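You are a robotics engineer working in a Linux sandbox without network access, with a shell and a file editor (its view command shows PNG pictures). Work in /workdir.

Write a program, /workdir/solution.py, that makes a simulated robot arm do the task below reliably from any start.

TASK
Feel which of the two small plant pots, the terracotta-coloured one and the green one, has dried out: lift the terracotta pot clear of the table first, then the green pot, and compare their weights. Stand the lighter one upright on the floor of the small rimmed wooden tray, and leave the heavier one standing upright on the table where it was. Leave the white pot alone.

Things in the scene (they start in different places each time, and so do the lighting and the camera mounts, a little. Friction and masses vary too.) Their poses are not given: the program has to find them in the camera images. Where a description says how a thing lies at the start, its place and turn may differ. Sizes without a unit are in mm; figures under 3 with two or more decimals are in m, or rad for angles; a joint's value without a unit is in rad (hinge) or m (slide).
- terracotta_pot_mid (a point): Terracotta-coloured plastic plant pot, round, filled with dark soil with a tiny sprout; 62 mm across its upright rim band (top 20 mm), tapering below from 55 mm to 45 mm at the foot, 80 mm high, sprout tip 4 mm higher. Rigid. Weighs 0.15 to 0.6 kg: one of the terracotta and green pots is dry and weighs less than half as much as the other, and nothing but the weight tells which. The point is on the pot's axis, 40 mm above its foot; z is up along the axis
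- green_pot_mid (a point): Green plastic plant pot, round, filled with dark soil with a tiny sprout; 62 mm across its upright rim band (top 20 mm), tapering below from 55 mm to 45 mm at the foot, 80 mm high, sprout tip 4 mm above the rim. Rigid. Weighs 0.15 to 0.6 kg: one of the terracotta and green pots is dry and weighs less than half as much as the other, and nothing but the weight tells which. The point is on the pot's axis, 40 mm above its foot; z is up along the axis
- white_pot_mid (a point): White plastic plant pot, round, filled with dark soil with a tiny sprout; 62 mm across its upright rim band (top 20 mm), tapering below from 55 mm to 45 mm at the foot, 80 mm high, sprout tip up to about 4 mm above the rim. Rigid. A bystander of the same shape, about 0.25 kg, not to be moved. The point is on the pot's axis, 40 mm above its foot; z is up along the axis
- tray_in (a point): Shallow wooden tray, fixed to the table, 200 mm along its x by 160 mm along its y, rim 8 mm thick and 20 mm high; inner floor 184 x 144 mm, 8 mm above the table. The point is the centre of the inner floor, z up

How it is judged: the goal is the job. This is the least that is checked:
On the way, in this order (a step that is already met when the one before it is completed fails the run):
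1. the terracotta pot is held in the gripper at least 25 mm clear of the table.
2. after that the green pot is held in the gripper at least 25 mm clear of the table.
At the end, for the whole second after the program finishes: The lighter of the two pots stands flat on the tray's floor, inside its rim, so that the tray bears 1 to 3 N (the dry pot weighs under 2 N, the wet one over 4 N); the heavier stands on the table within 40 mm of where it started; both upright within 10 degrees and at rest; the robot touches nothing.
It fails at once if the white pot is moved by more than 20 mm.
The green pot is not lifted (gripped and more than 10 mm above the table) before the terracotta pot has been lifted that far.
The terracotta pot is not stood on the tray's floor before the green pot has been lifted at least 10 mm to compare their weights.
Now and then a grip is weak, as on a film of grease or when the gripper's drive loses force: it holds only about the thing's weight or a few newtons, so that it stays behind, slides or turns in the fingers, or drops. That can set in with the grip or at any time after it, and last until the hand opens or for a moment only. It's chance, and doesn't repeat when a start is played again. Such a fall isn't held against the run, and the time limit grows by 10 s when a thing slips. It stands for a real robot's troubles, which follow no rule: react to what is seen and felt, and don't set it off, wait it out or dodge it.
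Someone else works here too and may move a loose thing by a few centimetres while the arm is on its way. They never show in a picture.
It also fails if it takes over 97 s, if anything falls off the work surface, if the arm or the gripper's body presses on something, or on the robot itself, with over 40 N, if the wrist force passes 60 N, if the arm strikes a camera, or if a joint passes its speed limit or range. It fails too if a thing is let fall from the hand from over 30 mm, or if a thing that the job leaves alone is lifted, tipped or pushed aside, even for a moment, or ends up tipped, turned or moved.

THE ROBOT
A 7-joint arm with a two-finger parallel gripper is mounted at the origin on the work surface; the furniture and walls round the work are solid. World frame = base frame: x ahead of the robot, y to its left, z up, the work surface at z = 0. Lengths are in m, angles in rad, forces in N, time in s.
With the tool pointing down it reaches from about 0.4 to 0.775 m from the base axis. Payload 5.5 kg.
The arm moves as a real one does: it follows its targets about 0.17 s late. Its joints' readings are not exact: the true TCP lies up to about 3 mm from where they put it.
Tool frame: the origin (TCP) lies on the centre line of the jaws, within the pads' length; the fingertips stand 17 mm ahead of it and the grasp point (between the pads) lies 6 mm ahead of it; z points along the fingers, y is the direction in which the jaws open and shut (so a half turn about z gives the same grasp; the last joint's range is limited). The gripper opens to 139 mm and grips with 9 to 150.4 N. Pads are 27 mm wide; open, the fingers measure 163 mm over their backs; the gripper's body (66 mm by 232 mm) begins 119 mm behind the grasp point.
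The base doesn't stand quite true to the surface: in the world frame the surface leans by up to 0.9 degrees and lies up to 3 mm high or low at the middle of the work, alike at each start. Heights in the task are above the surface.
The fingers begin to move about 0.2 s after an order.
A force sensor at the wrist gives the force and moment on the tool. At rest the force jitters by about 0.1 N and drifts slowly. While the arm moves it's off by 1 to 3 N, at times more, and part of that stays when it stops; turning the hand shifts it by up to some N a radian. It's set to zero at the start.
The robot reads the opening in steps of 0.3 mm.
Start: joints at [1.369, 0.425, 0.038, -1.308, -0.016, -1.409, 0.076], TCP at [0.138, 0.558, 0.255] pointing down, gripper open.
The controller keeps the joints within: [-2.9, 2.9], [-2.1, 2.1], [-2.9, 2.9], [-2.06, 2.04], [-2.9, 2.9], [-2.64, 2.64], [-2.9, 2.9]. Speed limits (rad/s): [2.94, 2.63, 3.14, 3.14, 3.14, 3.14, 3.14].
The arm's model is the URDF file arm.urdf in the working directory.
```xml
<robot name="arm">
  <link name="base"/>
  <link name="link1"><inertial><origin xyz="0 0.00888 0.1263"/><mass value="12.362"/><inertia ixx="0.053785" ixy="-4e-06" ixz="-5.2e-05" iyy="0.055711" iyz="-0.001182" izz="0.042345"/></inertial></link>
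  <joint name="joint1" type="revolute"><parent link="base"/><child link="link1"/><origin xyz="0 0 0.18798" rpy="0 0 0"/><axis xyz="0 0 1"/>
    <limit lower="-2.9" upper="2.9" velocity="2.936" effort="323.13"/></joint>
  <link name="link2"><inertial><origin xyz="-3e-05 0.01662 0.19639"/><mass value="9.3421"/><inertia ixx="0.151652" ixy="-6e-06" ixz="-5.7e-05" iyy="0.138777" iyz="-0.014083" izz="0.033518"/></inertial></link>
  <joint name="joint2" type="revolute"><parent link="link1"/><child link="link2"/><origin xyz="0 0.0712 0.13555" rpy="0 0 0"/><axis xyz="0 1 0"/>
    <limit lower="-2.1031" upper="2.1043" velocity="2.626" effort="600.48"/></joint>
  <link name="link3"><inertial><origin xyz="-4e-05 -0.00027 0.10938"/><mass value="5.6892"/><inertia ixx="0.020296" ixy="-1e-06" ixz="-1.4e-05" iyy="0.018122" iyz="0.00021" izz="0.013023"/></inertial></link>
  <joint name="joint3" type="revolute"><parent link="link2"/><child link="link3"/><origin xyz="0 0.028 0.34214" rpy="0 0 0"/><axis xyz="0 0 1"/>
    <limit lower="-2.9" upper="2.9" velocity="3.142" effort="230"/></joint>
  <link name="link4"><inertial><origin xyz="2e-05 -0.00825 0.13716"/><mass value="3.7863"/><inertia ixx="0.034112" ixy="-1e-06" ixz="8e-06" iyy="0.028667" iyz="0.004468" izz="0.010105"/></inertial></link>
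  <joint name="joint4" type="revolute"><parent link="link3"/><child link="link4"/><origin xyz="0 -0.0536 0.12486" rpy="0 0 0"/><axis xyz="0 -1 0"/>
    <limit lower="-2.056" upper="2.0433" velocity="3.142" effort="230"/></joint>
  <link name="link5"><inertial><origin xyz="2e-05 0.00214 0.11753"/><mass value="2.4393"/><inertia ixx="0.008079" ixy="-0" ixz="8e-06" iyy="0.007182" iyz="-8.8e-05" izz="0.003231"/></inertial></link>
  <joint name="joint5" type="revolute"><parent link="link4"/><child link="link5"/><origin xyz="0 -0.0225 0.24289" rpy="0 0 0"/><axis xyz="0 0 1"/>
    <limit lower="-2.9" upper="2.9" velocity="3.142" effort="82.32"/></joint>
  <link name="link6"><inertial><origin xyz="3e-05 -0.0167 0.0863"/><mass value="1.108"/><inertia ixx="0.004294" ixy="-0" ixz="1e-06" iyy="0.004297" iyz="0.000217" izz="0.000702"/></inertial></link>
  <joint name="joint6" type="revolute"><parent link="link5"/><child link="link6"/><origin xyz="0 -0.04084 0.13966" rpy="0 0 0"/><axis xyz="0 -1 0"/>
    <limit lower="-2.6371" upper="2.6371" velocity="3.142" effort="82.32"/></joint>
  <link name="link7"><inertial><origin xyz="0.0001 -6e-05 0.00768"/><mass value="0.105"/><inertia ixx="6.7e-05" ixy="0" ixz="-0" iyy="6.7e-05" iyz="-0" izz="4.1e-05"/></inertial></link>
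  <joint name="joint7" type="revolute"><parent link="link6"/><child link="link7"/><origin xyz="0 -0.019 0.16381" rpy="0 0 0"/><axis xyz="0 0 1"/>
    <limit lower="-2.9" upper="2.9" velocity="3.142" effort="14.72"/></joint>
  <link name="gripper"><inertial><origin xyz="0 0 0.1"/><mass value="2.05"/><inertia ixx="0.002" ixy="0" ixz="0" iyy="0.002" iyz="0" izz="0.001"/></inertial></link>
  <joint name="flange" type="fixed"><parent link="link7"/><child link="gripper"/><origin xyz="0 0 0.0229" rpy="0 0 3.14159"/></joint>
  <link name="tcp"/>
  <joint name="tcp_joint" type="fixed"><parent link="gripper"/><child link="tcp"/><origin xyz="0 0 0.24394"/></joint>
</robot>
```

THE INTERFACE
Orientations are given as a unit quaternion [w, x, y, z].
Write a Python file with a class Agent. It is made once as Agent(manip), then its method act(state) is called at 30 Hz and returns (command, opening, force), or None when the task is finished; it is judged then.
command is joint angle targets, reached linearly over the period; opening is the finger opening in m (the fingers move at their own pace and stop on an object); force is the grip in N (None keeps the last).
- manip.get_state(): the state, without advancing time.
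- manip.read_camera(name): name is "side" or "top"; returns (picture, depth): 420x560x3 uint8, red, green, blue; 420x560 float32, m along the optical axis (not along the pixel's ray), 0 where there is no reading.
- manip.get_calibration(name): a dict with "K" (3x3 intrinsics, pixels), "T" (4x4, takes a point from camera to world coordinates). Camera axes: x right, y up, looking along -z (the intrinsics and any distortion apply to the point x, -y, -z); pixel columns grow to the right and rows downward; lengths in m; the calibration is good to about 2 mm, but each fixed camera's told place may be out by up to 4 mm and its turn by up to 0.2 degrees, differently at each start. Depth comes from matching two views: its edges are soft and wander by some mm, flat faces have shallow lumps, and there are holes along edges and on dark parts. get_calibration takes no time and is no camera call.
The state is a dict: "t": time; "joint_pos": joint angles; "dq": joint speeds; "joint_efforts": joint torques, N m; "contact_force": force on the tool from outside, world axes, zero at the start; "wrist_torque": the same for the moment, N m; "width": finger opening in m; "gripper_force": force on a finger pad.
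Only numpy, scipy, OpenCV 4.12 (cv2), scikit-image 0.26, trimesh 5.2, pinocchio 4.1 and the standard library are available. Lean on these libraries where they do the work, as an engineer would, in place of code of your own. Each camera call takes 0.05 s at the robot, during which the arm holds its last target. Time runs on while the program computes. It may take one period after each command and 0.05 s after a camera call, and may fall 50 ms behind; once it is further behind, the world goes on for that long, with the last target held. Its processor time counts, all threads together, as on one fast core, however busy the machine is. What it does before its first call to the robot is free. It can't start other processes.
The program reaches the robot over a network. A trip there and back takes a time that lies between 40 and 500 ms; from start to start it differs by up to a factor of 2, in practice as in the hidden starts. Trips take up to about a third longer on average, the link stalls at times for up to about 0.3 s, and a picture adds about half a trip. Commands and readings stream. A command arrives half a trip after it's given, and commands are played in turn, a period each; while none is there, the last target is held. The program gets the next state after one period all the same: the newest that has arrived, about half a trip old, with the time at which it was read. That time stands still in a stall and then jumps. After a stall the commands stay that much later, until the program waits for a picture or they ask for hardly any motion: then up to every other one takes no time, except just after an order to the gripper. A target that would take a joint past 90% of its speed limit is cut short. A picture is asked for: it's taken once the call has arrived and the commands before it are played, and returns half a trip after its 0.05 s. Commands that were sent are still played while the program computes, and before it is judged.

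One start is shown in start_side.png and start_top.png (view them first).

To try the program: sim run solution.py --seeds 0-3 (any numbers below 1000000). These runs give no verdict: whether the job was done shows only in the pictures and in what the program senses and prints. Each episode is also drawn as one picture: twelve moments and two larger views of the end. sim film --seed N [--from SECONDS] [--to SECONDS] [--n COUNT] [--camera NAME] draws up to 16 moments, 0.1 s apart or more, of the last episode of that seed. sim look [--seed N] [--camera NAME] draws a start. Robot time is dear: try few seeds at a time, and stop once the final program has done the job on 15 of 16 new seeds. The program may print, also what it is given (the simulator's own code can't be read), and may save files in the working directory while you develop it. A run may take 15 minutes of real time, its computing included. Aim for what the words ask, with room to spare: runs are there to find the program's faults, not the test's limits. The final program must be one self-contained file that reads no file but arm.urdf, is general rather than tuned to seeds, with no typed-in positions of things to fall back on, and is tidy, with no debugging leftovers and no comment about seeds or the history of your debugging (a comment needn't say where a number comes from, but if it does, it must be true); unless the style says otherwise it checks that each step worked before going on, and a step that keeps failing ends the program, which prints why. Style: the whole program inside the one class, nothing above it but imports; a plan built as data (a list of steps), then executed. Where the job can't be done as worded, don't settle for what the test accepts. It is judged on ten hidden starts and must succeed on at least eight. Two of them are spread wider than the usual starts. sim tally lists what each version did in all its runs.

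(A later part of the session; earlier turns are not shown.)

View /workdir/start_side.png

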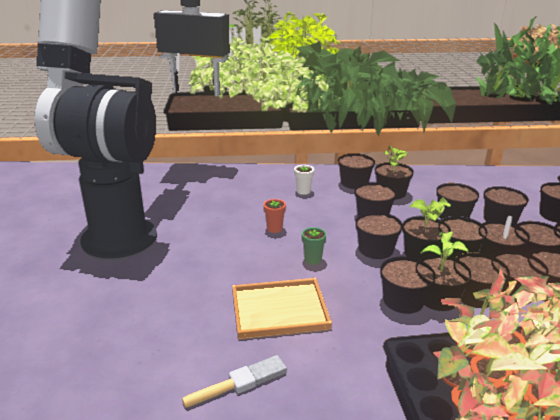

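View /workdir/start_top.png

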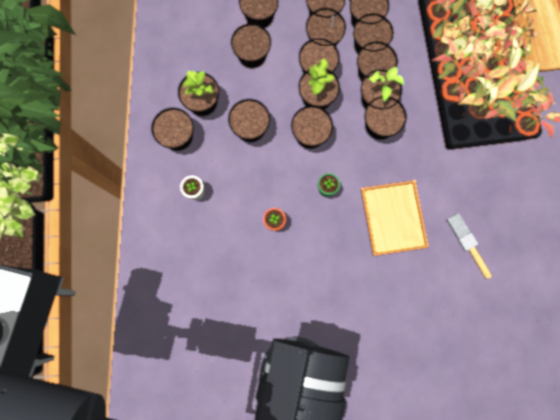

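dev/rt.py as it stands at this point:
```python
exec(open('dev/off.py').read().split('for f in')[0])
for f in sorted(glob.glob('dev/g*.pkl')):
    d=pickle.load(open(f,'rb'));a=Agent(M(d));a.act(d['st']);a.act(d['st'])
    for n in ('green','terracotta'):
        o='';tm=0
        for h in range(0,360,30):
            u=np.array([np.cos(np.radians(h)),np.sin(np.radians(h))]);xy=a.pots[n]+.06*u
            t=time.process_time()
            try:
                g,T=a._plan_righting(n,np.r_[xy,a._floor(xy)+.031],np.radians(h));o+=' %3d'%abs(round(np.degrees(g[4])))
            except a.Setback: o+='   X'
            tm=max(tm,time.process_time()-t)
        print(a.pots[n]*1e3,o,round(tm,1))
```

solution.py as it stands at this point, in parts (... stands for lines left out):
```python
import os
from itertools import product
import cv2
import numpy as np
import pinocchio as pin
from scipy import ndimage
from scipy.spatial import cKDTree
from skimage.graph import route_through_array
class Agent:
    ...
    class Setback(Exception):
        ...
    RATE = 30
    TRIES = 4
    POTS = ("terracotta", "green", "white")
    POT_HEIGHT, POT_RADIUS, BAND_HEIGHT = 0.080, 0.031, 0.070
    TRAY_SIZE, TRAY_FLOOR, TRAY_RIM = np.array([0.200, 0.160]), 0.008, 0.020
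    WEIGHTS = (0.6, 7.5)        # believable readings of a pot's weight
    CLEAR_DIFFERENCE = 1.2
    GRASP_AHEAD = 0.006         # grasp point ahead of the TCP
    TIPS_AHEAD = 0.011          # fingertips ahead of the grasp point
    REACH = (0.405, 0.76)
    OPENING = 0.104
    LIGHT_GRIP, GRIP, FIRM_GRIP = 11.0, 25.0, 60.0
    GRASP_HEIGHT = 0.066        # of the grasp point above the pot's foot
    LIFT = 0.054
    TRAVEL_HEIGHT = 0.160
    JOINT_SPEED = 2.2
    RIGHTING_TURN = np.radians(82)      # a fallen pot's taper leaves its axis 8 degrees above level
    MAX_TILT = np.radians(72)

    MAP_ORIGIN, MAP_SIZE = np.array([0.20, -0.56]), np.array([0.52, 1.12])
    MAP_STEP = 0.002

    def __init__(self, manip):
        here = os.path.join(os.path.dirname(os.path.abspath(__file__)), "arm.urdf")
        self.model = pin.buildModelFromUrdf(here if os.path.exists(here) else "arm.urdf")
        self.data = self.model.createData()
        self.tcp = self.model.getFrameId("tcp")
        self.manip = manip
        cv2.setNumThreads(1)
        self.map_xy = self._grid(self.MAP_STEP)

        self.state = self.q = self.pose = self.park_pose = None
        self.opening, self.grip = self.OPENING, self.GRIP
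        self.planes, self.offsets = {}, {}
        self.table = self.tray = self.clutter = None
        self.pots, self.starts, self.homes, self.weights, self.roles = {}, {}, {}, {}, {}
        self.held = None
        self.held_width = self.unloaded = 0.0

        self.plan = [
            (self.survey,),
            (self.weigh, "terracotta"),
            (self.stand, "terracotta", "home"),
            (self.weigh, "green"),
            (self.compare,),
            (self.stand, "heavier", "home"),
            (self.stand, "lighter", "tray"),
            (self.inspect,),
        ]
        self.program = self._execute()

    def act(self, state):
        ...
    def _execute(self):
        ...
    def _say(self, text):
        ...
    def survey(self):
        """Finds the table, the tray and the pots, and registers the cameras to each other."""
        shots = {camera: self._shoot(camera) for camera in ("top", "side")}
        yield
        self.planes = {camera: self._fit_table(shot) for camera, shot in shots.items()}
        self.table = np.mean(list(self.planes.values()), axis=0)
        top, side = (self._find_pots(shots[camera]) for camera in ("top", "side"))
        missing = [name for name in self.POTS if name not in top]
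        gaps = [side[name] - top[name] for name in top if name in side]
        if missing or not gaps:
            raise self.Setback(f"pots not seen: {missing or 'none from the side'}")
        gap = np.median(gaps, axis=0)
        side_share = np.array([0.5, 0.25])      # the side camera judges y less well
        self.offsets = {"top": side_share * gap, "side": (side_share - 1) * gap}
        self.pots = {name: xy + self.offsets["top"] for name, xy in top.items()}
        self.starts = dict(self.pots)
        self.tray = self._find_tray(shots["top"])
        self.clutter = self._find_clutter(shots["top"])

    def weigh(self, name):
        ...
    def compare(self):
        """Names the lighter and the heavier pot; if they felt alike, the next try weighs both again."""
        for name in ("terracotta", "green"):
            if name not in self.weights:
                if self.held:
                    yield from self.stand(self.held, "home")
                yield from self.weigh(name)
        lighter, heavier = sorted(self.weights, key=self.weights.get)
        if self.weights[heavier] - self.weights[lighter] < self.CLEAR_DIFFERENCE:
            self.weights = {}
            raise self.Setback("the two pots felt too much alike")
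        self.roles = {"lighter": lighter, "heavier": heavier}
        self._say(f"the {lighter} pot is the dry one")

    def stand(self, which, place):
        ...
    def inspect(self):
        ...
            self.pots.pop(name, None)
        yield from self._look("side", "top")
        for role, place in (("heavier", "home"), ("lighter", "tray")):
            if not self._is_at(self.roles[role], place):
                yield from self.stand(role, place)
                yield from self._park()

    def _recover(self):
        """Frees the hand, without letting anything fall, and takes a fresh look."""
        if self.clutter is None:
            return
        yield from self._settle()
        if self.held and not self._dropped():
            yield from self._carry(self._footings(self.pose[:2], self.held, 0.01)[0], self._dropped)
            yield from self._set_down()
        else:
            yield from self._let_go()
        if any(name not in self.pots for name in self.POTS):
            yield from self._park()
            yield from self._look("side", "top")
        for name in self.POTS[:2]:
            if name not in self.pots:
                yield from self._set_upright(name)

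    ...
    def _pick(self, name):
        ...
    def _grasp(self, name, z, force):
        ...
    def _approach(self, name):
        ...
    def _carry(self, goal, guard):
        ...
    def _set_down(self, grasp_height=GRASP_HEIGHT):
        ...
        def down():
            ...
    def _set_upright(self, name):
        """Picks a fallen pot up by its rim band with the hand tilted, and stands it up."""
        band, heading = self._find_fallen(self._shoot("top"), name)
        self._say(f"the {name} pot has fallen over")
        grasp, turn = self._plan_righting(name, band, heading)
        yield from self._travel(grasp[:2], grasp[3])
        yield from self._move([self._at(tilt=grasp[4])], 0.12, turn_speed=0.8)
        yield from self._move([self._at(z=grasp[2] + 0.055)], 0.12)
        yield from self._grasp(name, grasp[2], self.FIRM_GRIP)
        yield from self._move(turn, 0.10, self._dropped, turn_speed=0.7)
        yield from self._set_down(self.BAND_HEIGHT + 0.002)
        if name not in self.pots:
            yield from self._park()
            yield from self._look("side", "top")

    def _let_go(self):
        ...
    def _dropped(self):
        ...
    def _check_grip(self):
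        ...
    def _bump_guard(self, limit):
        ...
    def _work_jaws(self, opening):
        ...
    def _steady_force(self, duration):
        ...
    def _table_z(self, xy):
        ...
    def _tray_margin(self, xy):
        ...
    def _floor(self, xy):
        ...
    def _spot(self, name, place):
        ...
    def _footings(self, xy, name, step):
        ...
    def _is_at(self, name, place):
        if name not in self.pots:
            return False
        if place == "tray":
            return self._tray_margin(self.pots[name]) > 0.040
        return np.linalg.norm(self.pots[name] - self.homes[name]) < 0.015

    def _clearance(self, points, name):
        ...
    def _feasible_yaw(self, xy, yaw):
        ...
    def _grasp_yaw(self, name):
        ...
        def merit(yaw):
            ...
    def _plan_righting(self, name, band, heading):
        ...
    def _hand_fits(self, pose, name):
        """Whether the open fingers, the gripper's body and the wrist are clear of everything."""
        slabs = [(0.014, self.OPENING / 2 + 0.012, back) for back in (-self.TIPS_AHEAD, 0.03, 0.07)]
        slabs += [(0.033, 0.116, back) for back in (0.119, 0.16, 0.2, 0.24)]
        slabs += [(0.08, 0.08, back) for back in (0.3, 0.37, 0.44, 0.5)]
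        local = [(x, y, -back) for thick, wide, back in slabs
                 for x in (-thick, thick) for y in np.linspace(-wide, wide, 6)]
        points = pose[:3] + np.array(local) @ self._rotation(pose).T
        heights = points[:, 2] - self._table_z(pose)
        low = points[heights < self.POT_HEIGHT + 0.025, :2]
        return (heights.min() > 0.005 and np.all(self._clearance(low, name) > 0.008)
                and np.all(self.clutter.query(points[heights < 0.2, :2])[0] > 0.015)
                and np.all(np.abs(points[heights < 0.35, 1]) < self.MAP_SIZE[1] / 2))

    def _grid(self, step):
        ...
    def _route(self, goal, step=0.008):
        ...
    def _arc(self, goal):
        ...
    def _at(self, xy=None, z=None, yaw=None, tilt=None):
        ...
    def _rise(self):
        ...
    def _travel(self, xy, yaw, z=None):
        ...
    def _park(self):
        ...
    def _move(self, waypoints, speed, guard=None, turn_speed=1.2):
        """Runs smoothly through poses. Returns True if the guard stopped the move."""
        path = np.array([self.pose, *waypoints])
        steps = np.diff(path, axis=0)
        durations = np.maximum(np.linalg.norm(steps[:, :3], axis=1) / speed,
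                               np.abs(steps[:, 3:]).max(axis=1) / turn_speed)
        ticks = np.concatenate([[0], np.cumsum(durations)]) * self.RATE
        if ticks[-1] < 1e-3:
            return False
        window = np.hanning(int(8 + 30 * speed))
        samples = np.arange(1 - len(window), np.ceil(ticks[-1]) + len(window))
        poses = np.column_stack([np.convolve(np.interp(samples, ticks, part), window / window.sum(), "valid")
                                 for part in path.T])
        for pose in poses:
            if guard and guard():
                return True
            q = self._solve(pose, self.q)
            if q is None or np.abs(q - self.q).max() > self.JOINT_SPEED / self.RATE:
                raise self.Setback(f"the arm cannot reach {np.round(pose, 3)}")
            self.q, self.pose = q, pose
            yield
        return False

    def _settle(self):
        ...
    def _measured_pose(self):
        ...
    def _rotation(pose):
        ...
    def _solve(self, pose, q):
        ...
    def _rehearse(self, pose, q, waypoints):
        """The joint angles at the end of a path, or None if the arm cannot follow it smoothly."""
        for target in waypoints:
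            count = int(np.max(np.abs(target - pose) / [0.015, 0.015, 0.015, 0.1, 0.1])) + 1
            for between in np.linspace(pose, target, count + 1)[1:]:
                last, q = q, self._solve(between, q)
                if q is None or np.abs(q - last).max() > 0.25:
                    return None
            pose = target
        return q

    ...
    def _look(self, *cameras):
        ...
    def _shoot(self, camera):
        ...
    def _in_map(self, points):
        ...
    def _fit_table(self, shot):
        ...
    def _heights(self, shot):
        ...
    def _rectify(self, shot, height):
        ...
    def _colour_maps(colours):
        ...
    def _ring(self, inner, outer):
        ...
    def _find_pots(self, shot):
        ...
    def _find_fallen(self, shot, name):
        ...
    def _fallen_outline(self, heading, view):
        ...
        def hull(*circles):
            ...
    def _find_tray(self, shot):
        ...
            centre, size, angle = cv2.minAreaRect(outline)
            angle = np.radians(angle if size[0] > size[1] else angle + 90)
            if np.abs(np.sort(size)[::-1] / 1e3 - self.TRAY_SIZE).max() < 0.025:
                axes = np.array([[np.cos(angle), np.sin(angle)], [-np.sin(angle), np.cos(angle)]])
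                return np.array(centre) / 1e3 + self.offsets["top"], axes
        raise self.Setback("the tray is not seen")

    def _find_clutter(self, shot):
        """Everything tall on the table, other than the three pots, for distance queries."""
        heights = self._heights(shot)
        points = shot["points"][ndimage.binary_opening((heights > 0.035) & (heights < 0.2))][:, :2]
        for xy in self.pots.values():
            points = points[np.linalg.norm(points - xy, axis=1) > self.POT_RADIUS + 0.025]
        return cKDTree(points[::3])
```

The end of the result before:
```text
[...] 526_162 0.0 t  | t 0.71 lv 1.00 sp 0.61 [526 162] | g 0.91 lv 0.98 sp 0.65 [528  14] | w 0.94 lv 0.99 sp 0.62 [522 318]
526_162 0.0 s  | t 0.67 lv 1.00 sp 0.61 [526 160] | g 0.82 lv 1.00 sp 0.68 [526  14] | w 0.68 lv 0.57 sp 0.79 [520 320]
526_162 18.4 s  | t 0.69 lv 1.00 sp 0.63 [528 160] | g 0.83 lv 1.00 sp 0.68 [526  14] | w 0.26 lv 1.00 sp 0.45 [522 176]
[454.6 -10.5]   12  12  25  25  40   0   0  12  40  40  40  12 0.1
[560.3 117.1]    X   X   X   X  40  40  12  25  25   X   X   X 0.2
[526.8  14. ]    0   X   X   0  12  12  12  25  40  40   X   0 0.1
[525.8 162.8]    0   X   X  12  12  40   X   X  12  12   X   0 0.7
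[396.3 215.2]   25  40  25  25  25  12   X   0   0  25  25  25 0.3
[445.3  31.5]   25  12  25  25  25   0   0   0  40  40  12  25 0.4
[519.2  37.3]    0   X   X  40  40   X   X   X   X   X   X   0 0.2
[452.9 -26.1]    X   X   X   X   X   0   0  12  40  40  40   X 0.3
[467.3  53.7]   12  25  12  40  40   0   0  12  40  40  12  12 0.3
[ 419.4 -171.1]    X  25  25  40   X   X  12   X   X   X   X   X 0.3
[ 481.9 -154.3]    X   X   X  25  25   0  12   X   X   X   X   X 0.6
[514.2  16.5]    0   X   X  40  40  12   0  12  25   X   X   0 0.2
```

```bash
cd /workdir; python - <<'E'
s=open('solution.py').read()
def rep(a,b,new):
    global s
    i=s.index(a);j=s.index(b,i) if b else len(s);s=s[:i]+new+s[j:]
def sub(a,b):
    global s
    assert s.count(a)==1,a
    s=s.replace(a,b)
rep('    def _find_clutter',None,'''    def _find_clutter(self, shot, taller_than):
        """Where things other than the three pots rise above a height, for distance queries."""
        heights = self._heights(shot)
        points = shot["points"][ndimage.binary_opening((heights > taller_than) & (heights < 0.22))][:, :2]
        for xy in self.pots.values():
            points = points[np.linalg.norm(points - xy, axis=1) > self.POT_RADIUS + 0.025]
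        return cKDTree(points[::3])
''')
sub('''        self.clutter = self._find_clutter(shots["top"])
''','''        self.clutter = self._find_clutter(shots["top"], 0.035)
        self.tall_clutter = self._find_clutter(shots["top"], self.POT_HEIGHT + 0.015)
''')
sub('self.tray = self.clutter = None','self.tray = self.clutter = self.tall_clutter = None')
sub('self.clutter.query(points[heights < 0.2, :2])','self.tall_clutter.query(points[heights < 0.22, :2])')
open('solution.py','w').write(s)
E
OMP_NUM_THREADS=1 python dev/rt.py
cat > dev/top.txt <<'E'

_B2=Agent
class Agent(_B2):
    def __init__(s,m):
        super().__init__(m)
        s.plan=[(s.survey,),(s.knock,),(s.weigh,'terracotta'),(s.stand,'terracotta','home')]
    def knock(s):
        xy=s.pots['terracotta'];rng=np.random.default_rng(int(xy[0]*1e5))
        while 1:
            h=rng.uniform(-np.pi,np.pi);u=np.array([np.cos(h),np.sin(h)])
            pts=xy+np.linspace(-.07,.13,10)[:,None]*u
            if s._clearance(pts,'terracotta').min()>.05 and np.linalg.norm(pts[:7],axis=1).min()>.405 and s._tray_margin(pts).max()<-.03:break
        print('knock heading',np.degrees(h));s.opening=0.0
        yaw=h if abs(h)<2 else h-np.sign(h)*np.pi
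        yield from s._travel(xy-.06*u,yaw)
        yield from s._move([s._at(z=s._floor(xy)+.078)],.15)
        yield from s._move([s._at(xy+.025*u)],.2)
        yield from s._rise()
        yield from s._settle()
        s.opening=s.OPENING
    def _plan_righting(s,*a):
        r=super()._plan_righting(*a);print(a,r);return r
E
(cat solution.py; echo VERB=1; cat dev/wrap.txt dev/top.txt) > try2.py; sim run try2.py --seeds 1-3
```

```text
[454.6 -10.5]   25  25  25  25  40   0   0  12  40  40  40  40 0.2
[560.3 117.1]   12   0   0  40  40  40  12  25  25  25  25   X 0.4
[526.8  14. ]   25  25  12  25  12  12  12  25  40  40  25  25 0.1
[525.8 162.8]   25  25  12  25  12  40   X   X  12  25  12  25 1.0
[396.3 215.2]   40  40  25  25  25  12   0   0   0  25  25  25 0.4
[445.3  31.5]   25  40  25  25  25   0   0   0  40  40  40  40 0.4
[519.2  37.3]   25  25  25  40  40   X   X   X   X   X   X  25 0.1
[452.9 -26.1]    X   X   X   X   X   0   0  12  40  40  40   X 0.3
[467.3  53.7]   25  40  25  40  40   0   0  12  40  40  25  25 0.3
[ 419.4 -171.1]    X  40  40  40   X   X  12   X   X   X   X   X 0.4
[ 481.9 -154.3]   25  25  25  25  25   0  12   X   X   X   X   X 0.8
[514.2  16.5]   25  25  25  40  40  12   0  12  25  25  25  25 0.1
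seed 1: ran (24.47 s, 0.06 s of it while the program computed)
  peaks (forces smoothed over 0.04 s; joint_speed as a share of its limit): {'wrist_N': 13.99, 'joint_speed': 0.27}
  printed:
    knock heading 59.65363555613047
    [  7.7 s]   look z=0.153 {'t': [39, 57], 'g': [0, -4], 'w': [-1, 3]}
    [  9.3 s]   look z=0.102 {'t': [0, 0], 'g': [3, -1], 'w': [0, 0]}
    [ 14.8 s] the terracotta pot weighs 5.02 N
    [ 15.0 s]   look z=0.113 {'g': [-1, -1], 'w': [0, 0]}
    [ 23.1 s]   look z=0.153 {'t': [467, 60], 'w': [0, 0]}
    [ 23.1 s] done
    log 465_60
seed 2: ran (24.32 s, 0.11 s of it while the program computed)
  peaks (forces smoothed over 0.04 s; joint_speed as a share of its limit): {'wrist_N': 8.07, 'joint_speed': 0.32}
  printed:
    knock heading 149.23784675285933
    [  7.9 s]   look z=0.159 {'t': [-52, 34], 'g': [0, -2], 'w': [-1, -2]}
    [  9.4 s]   look z=0.107 {'t': [0, 0], 'g': [0, 0], 'w': [-1, 1]}
    [ 14.8 s] the terracotta pot weighs 5.26 N
    [ 15.0 s]   look z=0.118 {'g': [0, 0]}
    [ 23.0 s]   look z=0.158 {'t': [502, 180], 'g': [0, 0], 'w': [1, 1]}
    [ 23.0 s] done
    log 500_180
seed 3: ran (26.36 s, 0.14 s of it while the program computed)
  peaks (forces smoothed over 0.04 s; joint_speed as a share of its limit): {'wrist_N': 15.39, 'joint_speed': 0.41}
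  printed:
    knock heading 111.61709532785002
    [  8.4 s]   look z=0.156 {'t': [-26, 54], 'g': [0, -3], 'w': [0, -1]}
    [ 10.1 s]   look z=0.141 {'t': [0, 0], 'g': [0, 2]}
    [ 16.6 s] the terracotta pot weighs 1.87 N
    [ 16.8 s]   look z=0.115 {'g': [0, 0]}
    [ 25.0 s]   look z=0.156 {'t': [443, -4], 'g': [0, 0]}
    [ 25.0 s] done
    log 440_1
seed 1 drawn, picture: /workdir/pics/film_17_1.png
seed 2 drawn, picture: /workdir/pics/film_17_2.png
seed 3 drawn, picture: /workdir/pics/film_17_3.png
3 run
```

```bash
cd /workdir; cat > dev/top.txt <<'E'

_B2=Agent
class Agent(_B2):
    def __init__(s,m):
        super().__init__(m)
        s.plan=[(s.survey,),(s.knock,),(s.weigh,'terracotta'),(s.stand,'terracotta','home')]
    def knock(s):
        xy=s.pots['terracotta'];rng=np.random.default_rng(int(xy[0]*1e5))
        yield from s._pick('terracotta'); s.grip=60
        while 1:
            h=rng.uniform(-2.2,2.2);g=np.array([*(xy+rng.uniform(-.04,.04,2)),s._floor(xy)+.068,h,.9])
            up=g+[0,0,.09,0,0];W=[s._at(z=up[2]),up*[1,1,1,1,0],up,g]
            if s._hand_fits(g,'terracotta') and s._clearance(g[None,:2],'terracotta')[0]>.1 and s._rehearse(s.pose,s.q,W) is not None:break
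        print('knock heading',np.degrees(h))
        yield from s._move(W,.12)
        yield from s._settle()
        yield from s._let_go()
    def _plan_righting(s,*a):
        print(a);r=super()._plan_righting(*a);print(r);return r
E
(cat solution.py; echo VERB=1; cat dev/wrap.txt dev/top.txt) > try2.py; sim run try2.py --seeds 0-2
```

```text
seed 0: ran (58.38 s, 0.32 s of it while the program computed)
  peaks (forces smoothed over 0.04 s; joint_speed as a share of its limit): {'wrist_N': 23.87, 'joint_speed': 0.51}
  printed:
    [  3.2 s]   look z=0.155 {'t': [0, -2], 'g': [0, -1], 'w': [0, 2]}
    [  4.6 s]   look z=0.104 {'t': [0, 0], 'g': [0, 0], 'w': [0, 0]}
    knock heading 60.485024025386295
    [ 14.3 s]   look z=0.155 {'g': [0, 1], 'w': [0, 0]}
    [ 14.3 s] weigh terracotta: the terracotta pot is not seen standing
    [ 14.5 s]   look z=0.155 {'g': [0, 0], 'w': [0, 0]}
    [ 18.4 s]   look z=0.249 {'g': [0, 0], 'w': [0, -2]}
    [ 18.4 s] the terracotta pot has fallen over
    ('terracotta', array([0.54842114, 0.15181285, 0.02570418]), np.float64(1.0471975511965976))
    (array([0.54842114, 0.15181285, 0.02570418, 1.04719755, 0.43633231]), [array([0.54842114, 0.15181285, 0.15470418, 1.04719755, 0.43633231]), array([0.54842114, 0.15181285, 0.15470418, 1.04719755, 0.43633231]), array([ 0.54842114,  0.15181285,  0.15470418,  1.04719755, -0.99483767])])
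    [ 36.9 s]   look z=0.155 {'t': [551, 150], 'g': [0, -2], 'w': [0, 2]}
    [ 37.4 s] weigh terracotta: the arm cannot reach [ 0.548  0.152  0.155  1.052 -0.734]
    [ 38.3 s]   look z=0.155 {'t': [0, 0], 'g': [0, 0], 'w': [0, 0]}
    [ 38.8 s] weigh terracotta: the arm cannot reach [ 0.548  0.152  0.155  1.056 -0.55 ]
    [ 39.8 s]   look z=0.155 {'t': [0, 0], 'g': [0, 0], 'w': [0, 0]}
    [ 41.8 s]   look z=0.155 {'t': [0, -2], 'g': [0, 1], 'w': [0, 0]}
    [ 43.1 s]   look z=0.104 {'t': [0, 0], 'g': [0, 0], 'w': [0, 0]}
    [ 48.7 s] the terracotta pot weighs 2.01 N
    [ 48.9 s]   look z=0.115 {'g': [0, 0], 'w': [0, 0]}
    [ 57.0 s]   look z=0.155 {'t': [562, 115], 'g': [0, -1], 'w': [0, 0]}
    [ 57.0 s] done
    log 560_115
seed 1: ran (61.23 s, 0.33 s of it while the program computed)
  peaks (forces smoothed over 0.04 s; joint_speed as a share of its limit): {'wrist_N': 23.58, 'joint_speed': 0.56}
  printed:
    [  3.4 s]   look z=0.153 {'t': [0, -1], 'g': [3, -5], 'w': [-1, 3]}
    [  4.7 s]   look z=0.102 {'t': [0, 0], 'g': [0, 0], 'w': [0, 0]}
    knock heading 41.77435227750668
    [ 14.9 s]   look z=0.153 {'g': [-2, 3], 'w': [0, 0]}
    [ 14.9 s] weigh terracotta: the terracotta pot is not seen standing
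    [ 15.2 s]   look z=0.153 {'g': [0, 0], 'w': [0, 0]}
    [ 19.2 s]   look z=0.249 {'g': [-1, 2], 'w': [1, -3]}
    [ 19.2 s] the terracotta pot has fallen over
    ('terracotta', array([0.49872845, 0.07671821, 0.02671598]), np.float64(0.6981317007977318))
    (array([0.49872845, 0.07671821, 0.02671598, 0.6981317 , 0.6981317 ]), [array([0.49872845, 0.07671821, 0.15295939, 0.6981317 , 0.6981317 ]), array([0.49872845, 0.07671821, 0.15295939, 1.22173048, 0.6981317 ]), array([ 0.49872845,  0.07671821,  0.15295939,  1.22173048, -0.73303829])])
    [ 38.2 s]   look z=0.153 {'t': [500, 76], 'g': [1, -3], 'w': [-1, 3]}
    [ 40.2 s]   look z=0.153 {'t': [0, -2], 'g': [0, -2], 'w': [0, 0]}
    [ 41.6 s]   look z=0.102 {'t': [0, 0], 'g': [0, 0], 'w': [0, 0]}
    [ 47.1 s] the terracotta pot weighs 5.02 N
    [ 47.4 s]   look z=0.113 {'g': [0, 0], 'w': [0, 0]}
    [ 59.9 s]   look z=0.153 {'t': [447, 30], 'g': [-2, 1], 'w': [0, 0]}
    [ 59.9 s] done
    log 445_30
seed 2: ran (64.06 s, 0.32 s of it while the program computed)
  peaks (forces smoothed over 0.04 s; joint_speed as a share of its limit): {'wrist_N': 8.23, 'joint_speed': 0.61}
  printed:
    [  3.1 s]   look z=0.159 {'t': [0, -2], 'g': [0, -2], 'w': [-1, 1]}
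    [  4.4 s]   look z=0.108 {'t': [0, 0], 'g': [0, 0], 'w': [0, 0]}
    knock heading -118.63483629066673
    [ 16.8 s]   look z=0.159 {'g': [0, 2], 'w': [0, 1]}
    [ 16.8 s] weigh terracotta: the terracotta pot is not seen standing
    [ 17.1 s]   look z=0.159 {'g': [0, 0], 'w': [0, -8]}
    [ 22.1 s]   look z=0.249 {'g': [0, 0], 'w': [2, 7]}
    [ 22.1 s] the terracotta pot has fallen over
    ('terracotta', array([0.53101592, 0.13391516, 0.02986281]), np.float64(4.1887902047863905))
    (array([ 0.53101592,  0.13391516,  0.02986281, -2.0943951 ,  0.43633231]), [array([ 0.53101592,  0.13391516,  0.15886281, -2.0943951 ,  0.43633231]), array([ 0.53101592,  0.13391516,  0.15886281, -0.52359878,  0.43633231]), array([ 0.53101592,  0.13391516,  0.15886281, -0.52359878, -0.99483767])])
    [ 45.0 s]   look z=0.159 {'t': [539, 131], 'g': [0, 0], 'w': [0, 1]}
    [ 47.9 s]   look z=0.159 {'t': [0, 2], 'g': [0, -1], 'w': [-2, -1]}
    [ 49.2 s]   look z=0.108 {'t': [0, 0], 'g': [0, 0], 'w': [1, 0]}
    [ 54.6 s] the terracotta pot weighs 5.10 N
    [ 54.8 s]   look z=0.119 {'g': [0, 0]}
    [ 62.7 s]   look z=0.159 {'t': [528, 161], 'g': [0, 0], 'w': [0, 0]}
    [ 62.7 s] done
    log 526_161
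seed 0 drawn, picture: /workdir/pics/film_20_0.png
seed 1 drawn, picture: /workdir/pics/film_20_1.png
seed 2 drawn, picture: /workdir/pics/film_20_2.png
3 run
```

View /workdir/pics/film_20_0.png

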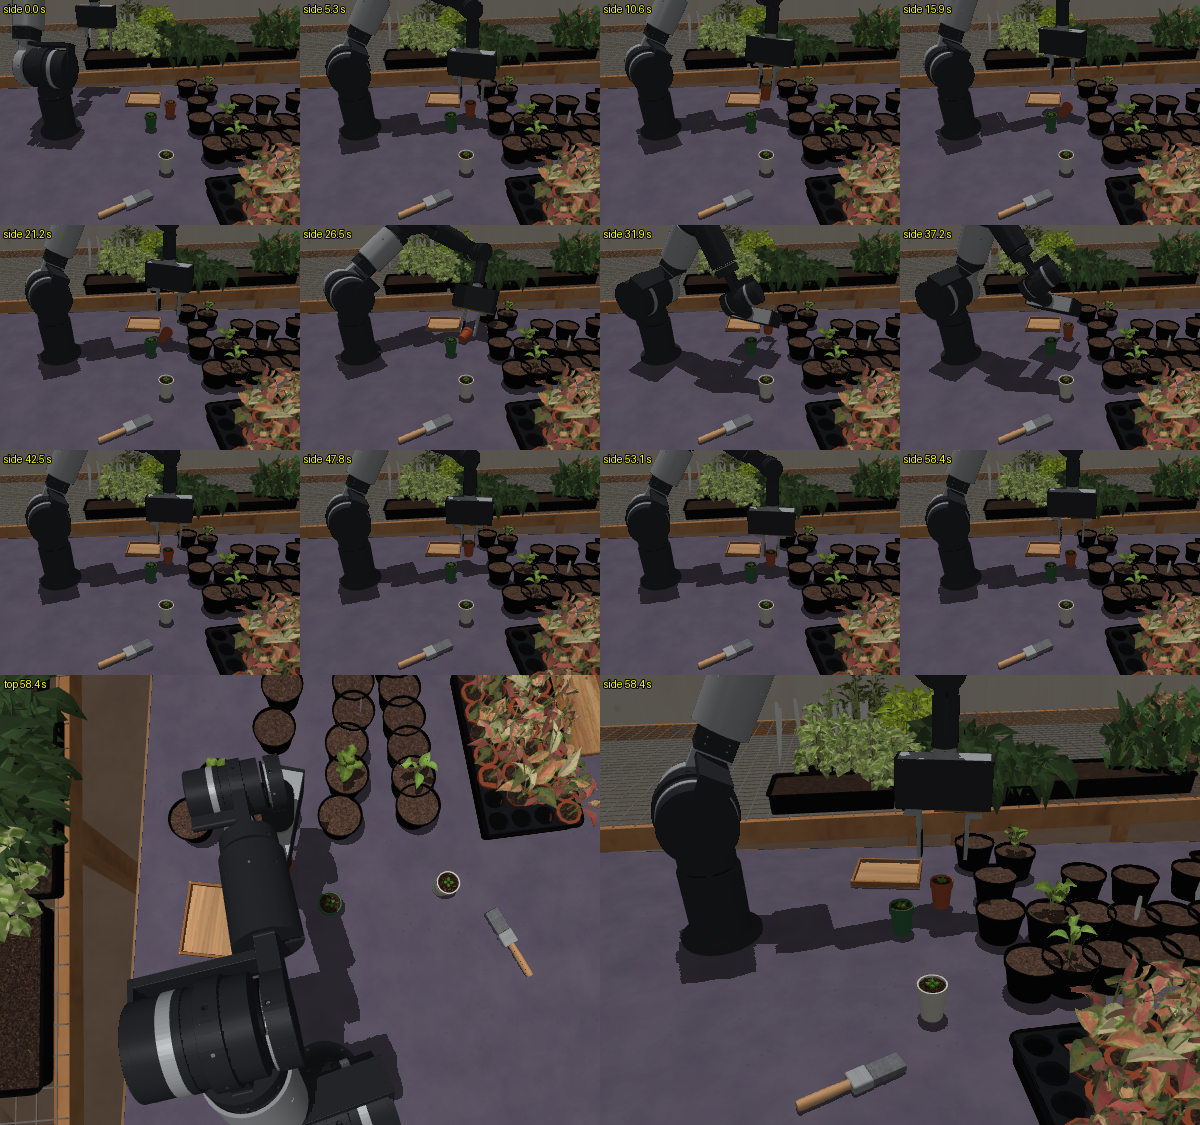

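```bash
cd /workdir; python - <<'E'
s=open('solution.py').read()
def rep(a,b,new):
    global s
    i=s.index(a);j=s.index(b,i) if b else len(s);s=s[:i]+new+s[j:]
def sub(a,b):
    global s
    assert s.count(a)==1,a
    s=s.replace(a,b)
rep('            q = self._solve(pose, self.q)','        return False\n\n    def _settle','''            q = self._solve(pose, self.q)
            if q is None or np.abs(q - self.q).max() > self.MAX_JOINT_STEP:
                raise self.Setback(f"the arm cannot reach {np.round(pose, 3)}")
            self.pose = pose
            periods = int(np.abs(q - self.q).max() * self.RATE / self.JOINT_SPEED) + 1
            for self.q in np.linspace(self.q, q, periods + 1)[1:]:
                yield
''')
sub('np.abs(q - last).max() > 0.25','np.abs(q - last).max() > self.MAX_JOINT_STEP')
sub('    JOINT_SPEED = 2.2\n','    JOINT_SPEED = 1.8\n    MAX_JOINT_STEP = 0.25       # more than this between neighbouring poses means a singularity\n')
sub('''        yield from self._set_down(self.BAND_HEIGHT + 0.002)
''','''        yield from self._set_down(self.BAND_HEIGHT + 0.002)
        yield from self._move([self._at(tilt=0.0)], 0.12, turn_speed=0.8)
''')
sub('''times")
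                return''','''times")
                if self.held:
                    with suppress(self.Setback):
                        yield from self._free_hand()
                return''')
sub('import os\n','import os\nfrom contextlib import suppress\n')
rep('    def _recover','        if any(name not','''    def _free_hand(self):
        """Stands the pot on the nearest free place if it is still held, and opens the hand."""
        yield from self._settle()
        if self.held and not self._dropped():
            yield from self._carry(self._footings(self.pose[:2], self.held, 0.01)[0], self._dropped)
            yield from self._set_down()
        else:
            yield from self._let_go()

    def _recover(self):
        """Frees the hand, finds the pots again and stands up one that has fallen over."""
        if self.clutter is None:
            return
        yield from self._free_hand()
''')
open('solution.py','w').write(s)
E
(cat solution.py; echo VERB=0; cat dev/wrap.txt) > try.py; sim run try.py --seeds 10-17 | grep -v drawn
```

```text
seed 10: ran (49.1 s, 0.33 s of it while the program computed)
  peaks (forces smoothed over 0.04 s; joint_speed as a share of its limit): {'wrist_N': 10.11, 'joint_speed': 0.48}
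  printed:
    [ 11.4 s] the terracotta pot weighs 4.52 N
    [ 20.6 s] weigh green: lost sight of the green pot
    [ 21.9 s] weigh green: lost sight of the green pot
    [ 35.2 s] the green pot weighs 1.96 N
    [ 35.2 s] the green pot is the dry one
    [ 47.7 s] done
    log 554_-32
seed 11: ran (40.62 s, 0.17 s of it while the program computed)
  peaks (forces smoothed over 0.04 s; joint_speed as a share of its limit): {'wrist_N': 12.02, 'joint_speed': 0.41}
  printed:
    [ 11.0 s] the terracotta pot weighs 4.90 N
    [ 26.8 s] the green pot weighs 1.66 N
    [ 26.8 s] the green pot is the dry one
    [ 39.3 s] done
    log 563_-14
seed 12: ran (58.38 s, 0.17 s of it while the program computed)
  peaks (forces smoothed over 0.04 s; joint_speed as a share of its limit): {'wrist_N': 14.55, 'joint_speed': 0.27}
  printed:
    [ 10.4 s] the terracotta pot weighs 1.87 N
    [ 26.3 s] the green pot weighs 5.03 N
    [ 26.3 s] the terracotta pot is the dry one
    [ 57.0 s] done
    log 470_-160
seed 13: ran (66.55 s, 0.33 s of it while the program computed)
  peaks (forces smoothed over 0.04 s; joint_speed as a share of its limit): {'wrist_N': 19.34, 'joint_speed': 0.29}
  printed:
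    [ 10.4 s] the terracotta pot weighs 1.96 N
    [ 26.3 s] the green pot weighs 5.04 N
    [ 26.3 s] the terracotta pot is the dry one
    [ 40.2 s] stand lighter tray: the grip on the terracotta pot is weak
    [ 65.2 s] done
    log 436_-118
seed 14: ran (57.45 s, 0.22 s of it while the program computed)
  peaks (forces smoothed over 0.04 s; joint_speed as a share of its limit): {'wrist_N': 21.01, 'joint_speed': 0.29}
  printed:
    [ 10.8 s] the terracotta pot weighs 1.70 N
    [ 27.3 s] the green pot weighs 4.37 N
    [ 27.3 s] the terracotta pot is the dry one
    [ 56.0 s] done
    log 408_-159
seed 15: ran (40.38 s, 0.14 s of it while the program computed)
  peaks (forces smoothed over 0.04 s; joint_speed as a share of its limit): {'wrist_N': 10.54, 'joint_speed': 0.31}
  printed:
    [ 10.5 s] the terracotta pot weighs 4.92 N
    [ 26.1 s] the green pot weighs 2.14 N
    [ 26.1 s] the green pot is the dry one
    [ 39.0 s] done
    log 445_-94
seed 16: ran (58.58 s, 0.11 s of it while the program computed)
  peaks (forces smoothed over 0.04 s; joint_speed as a share of its limit): {'wrist_N': 12.73, 'joint_speed': 0.27}
  printed:
    [ 10.8 s] the terracotta pot weighs 1.80 N
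    [ 26.6 s] the green pot weighs 4.76 N
    [ 26.6 s] the terracotta pot is the dry one
    [ 57.2 s] done
    log 485_-151
seed 17: ran (54.25 s, 0.24 s of it while the program computed)
  peaks (forces smoothed over 0.04 s; joint_speed as a share of its limit): {'wrist_N': 20.87, 'joint_speed': 0.26}
  printed:
    [ 10.1 s] the terracotta pot weighs 2.03 N
    [ 25.8 s] the green pot weighs 5.12 N
    [ 25.8 s] the terracotta pot is the dry one
    [ 52.9 s] done
    log 578_69
8 run
```

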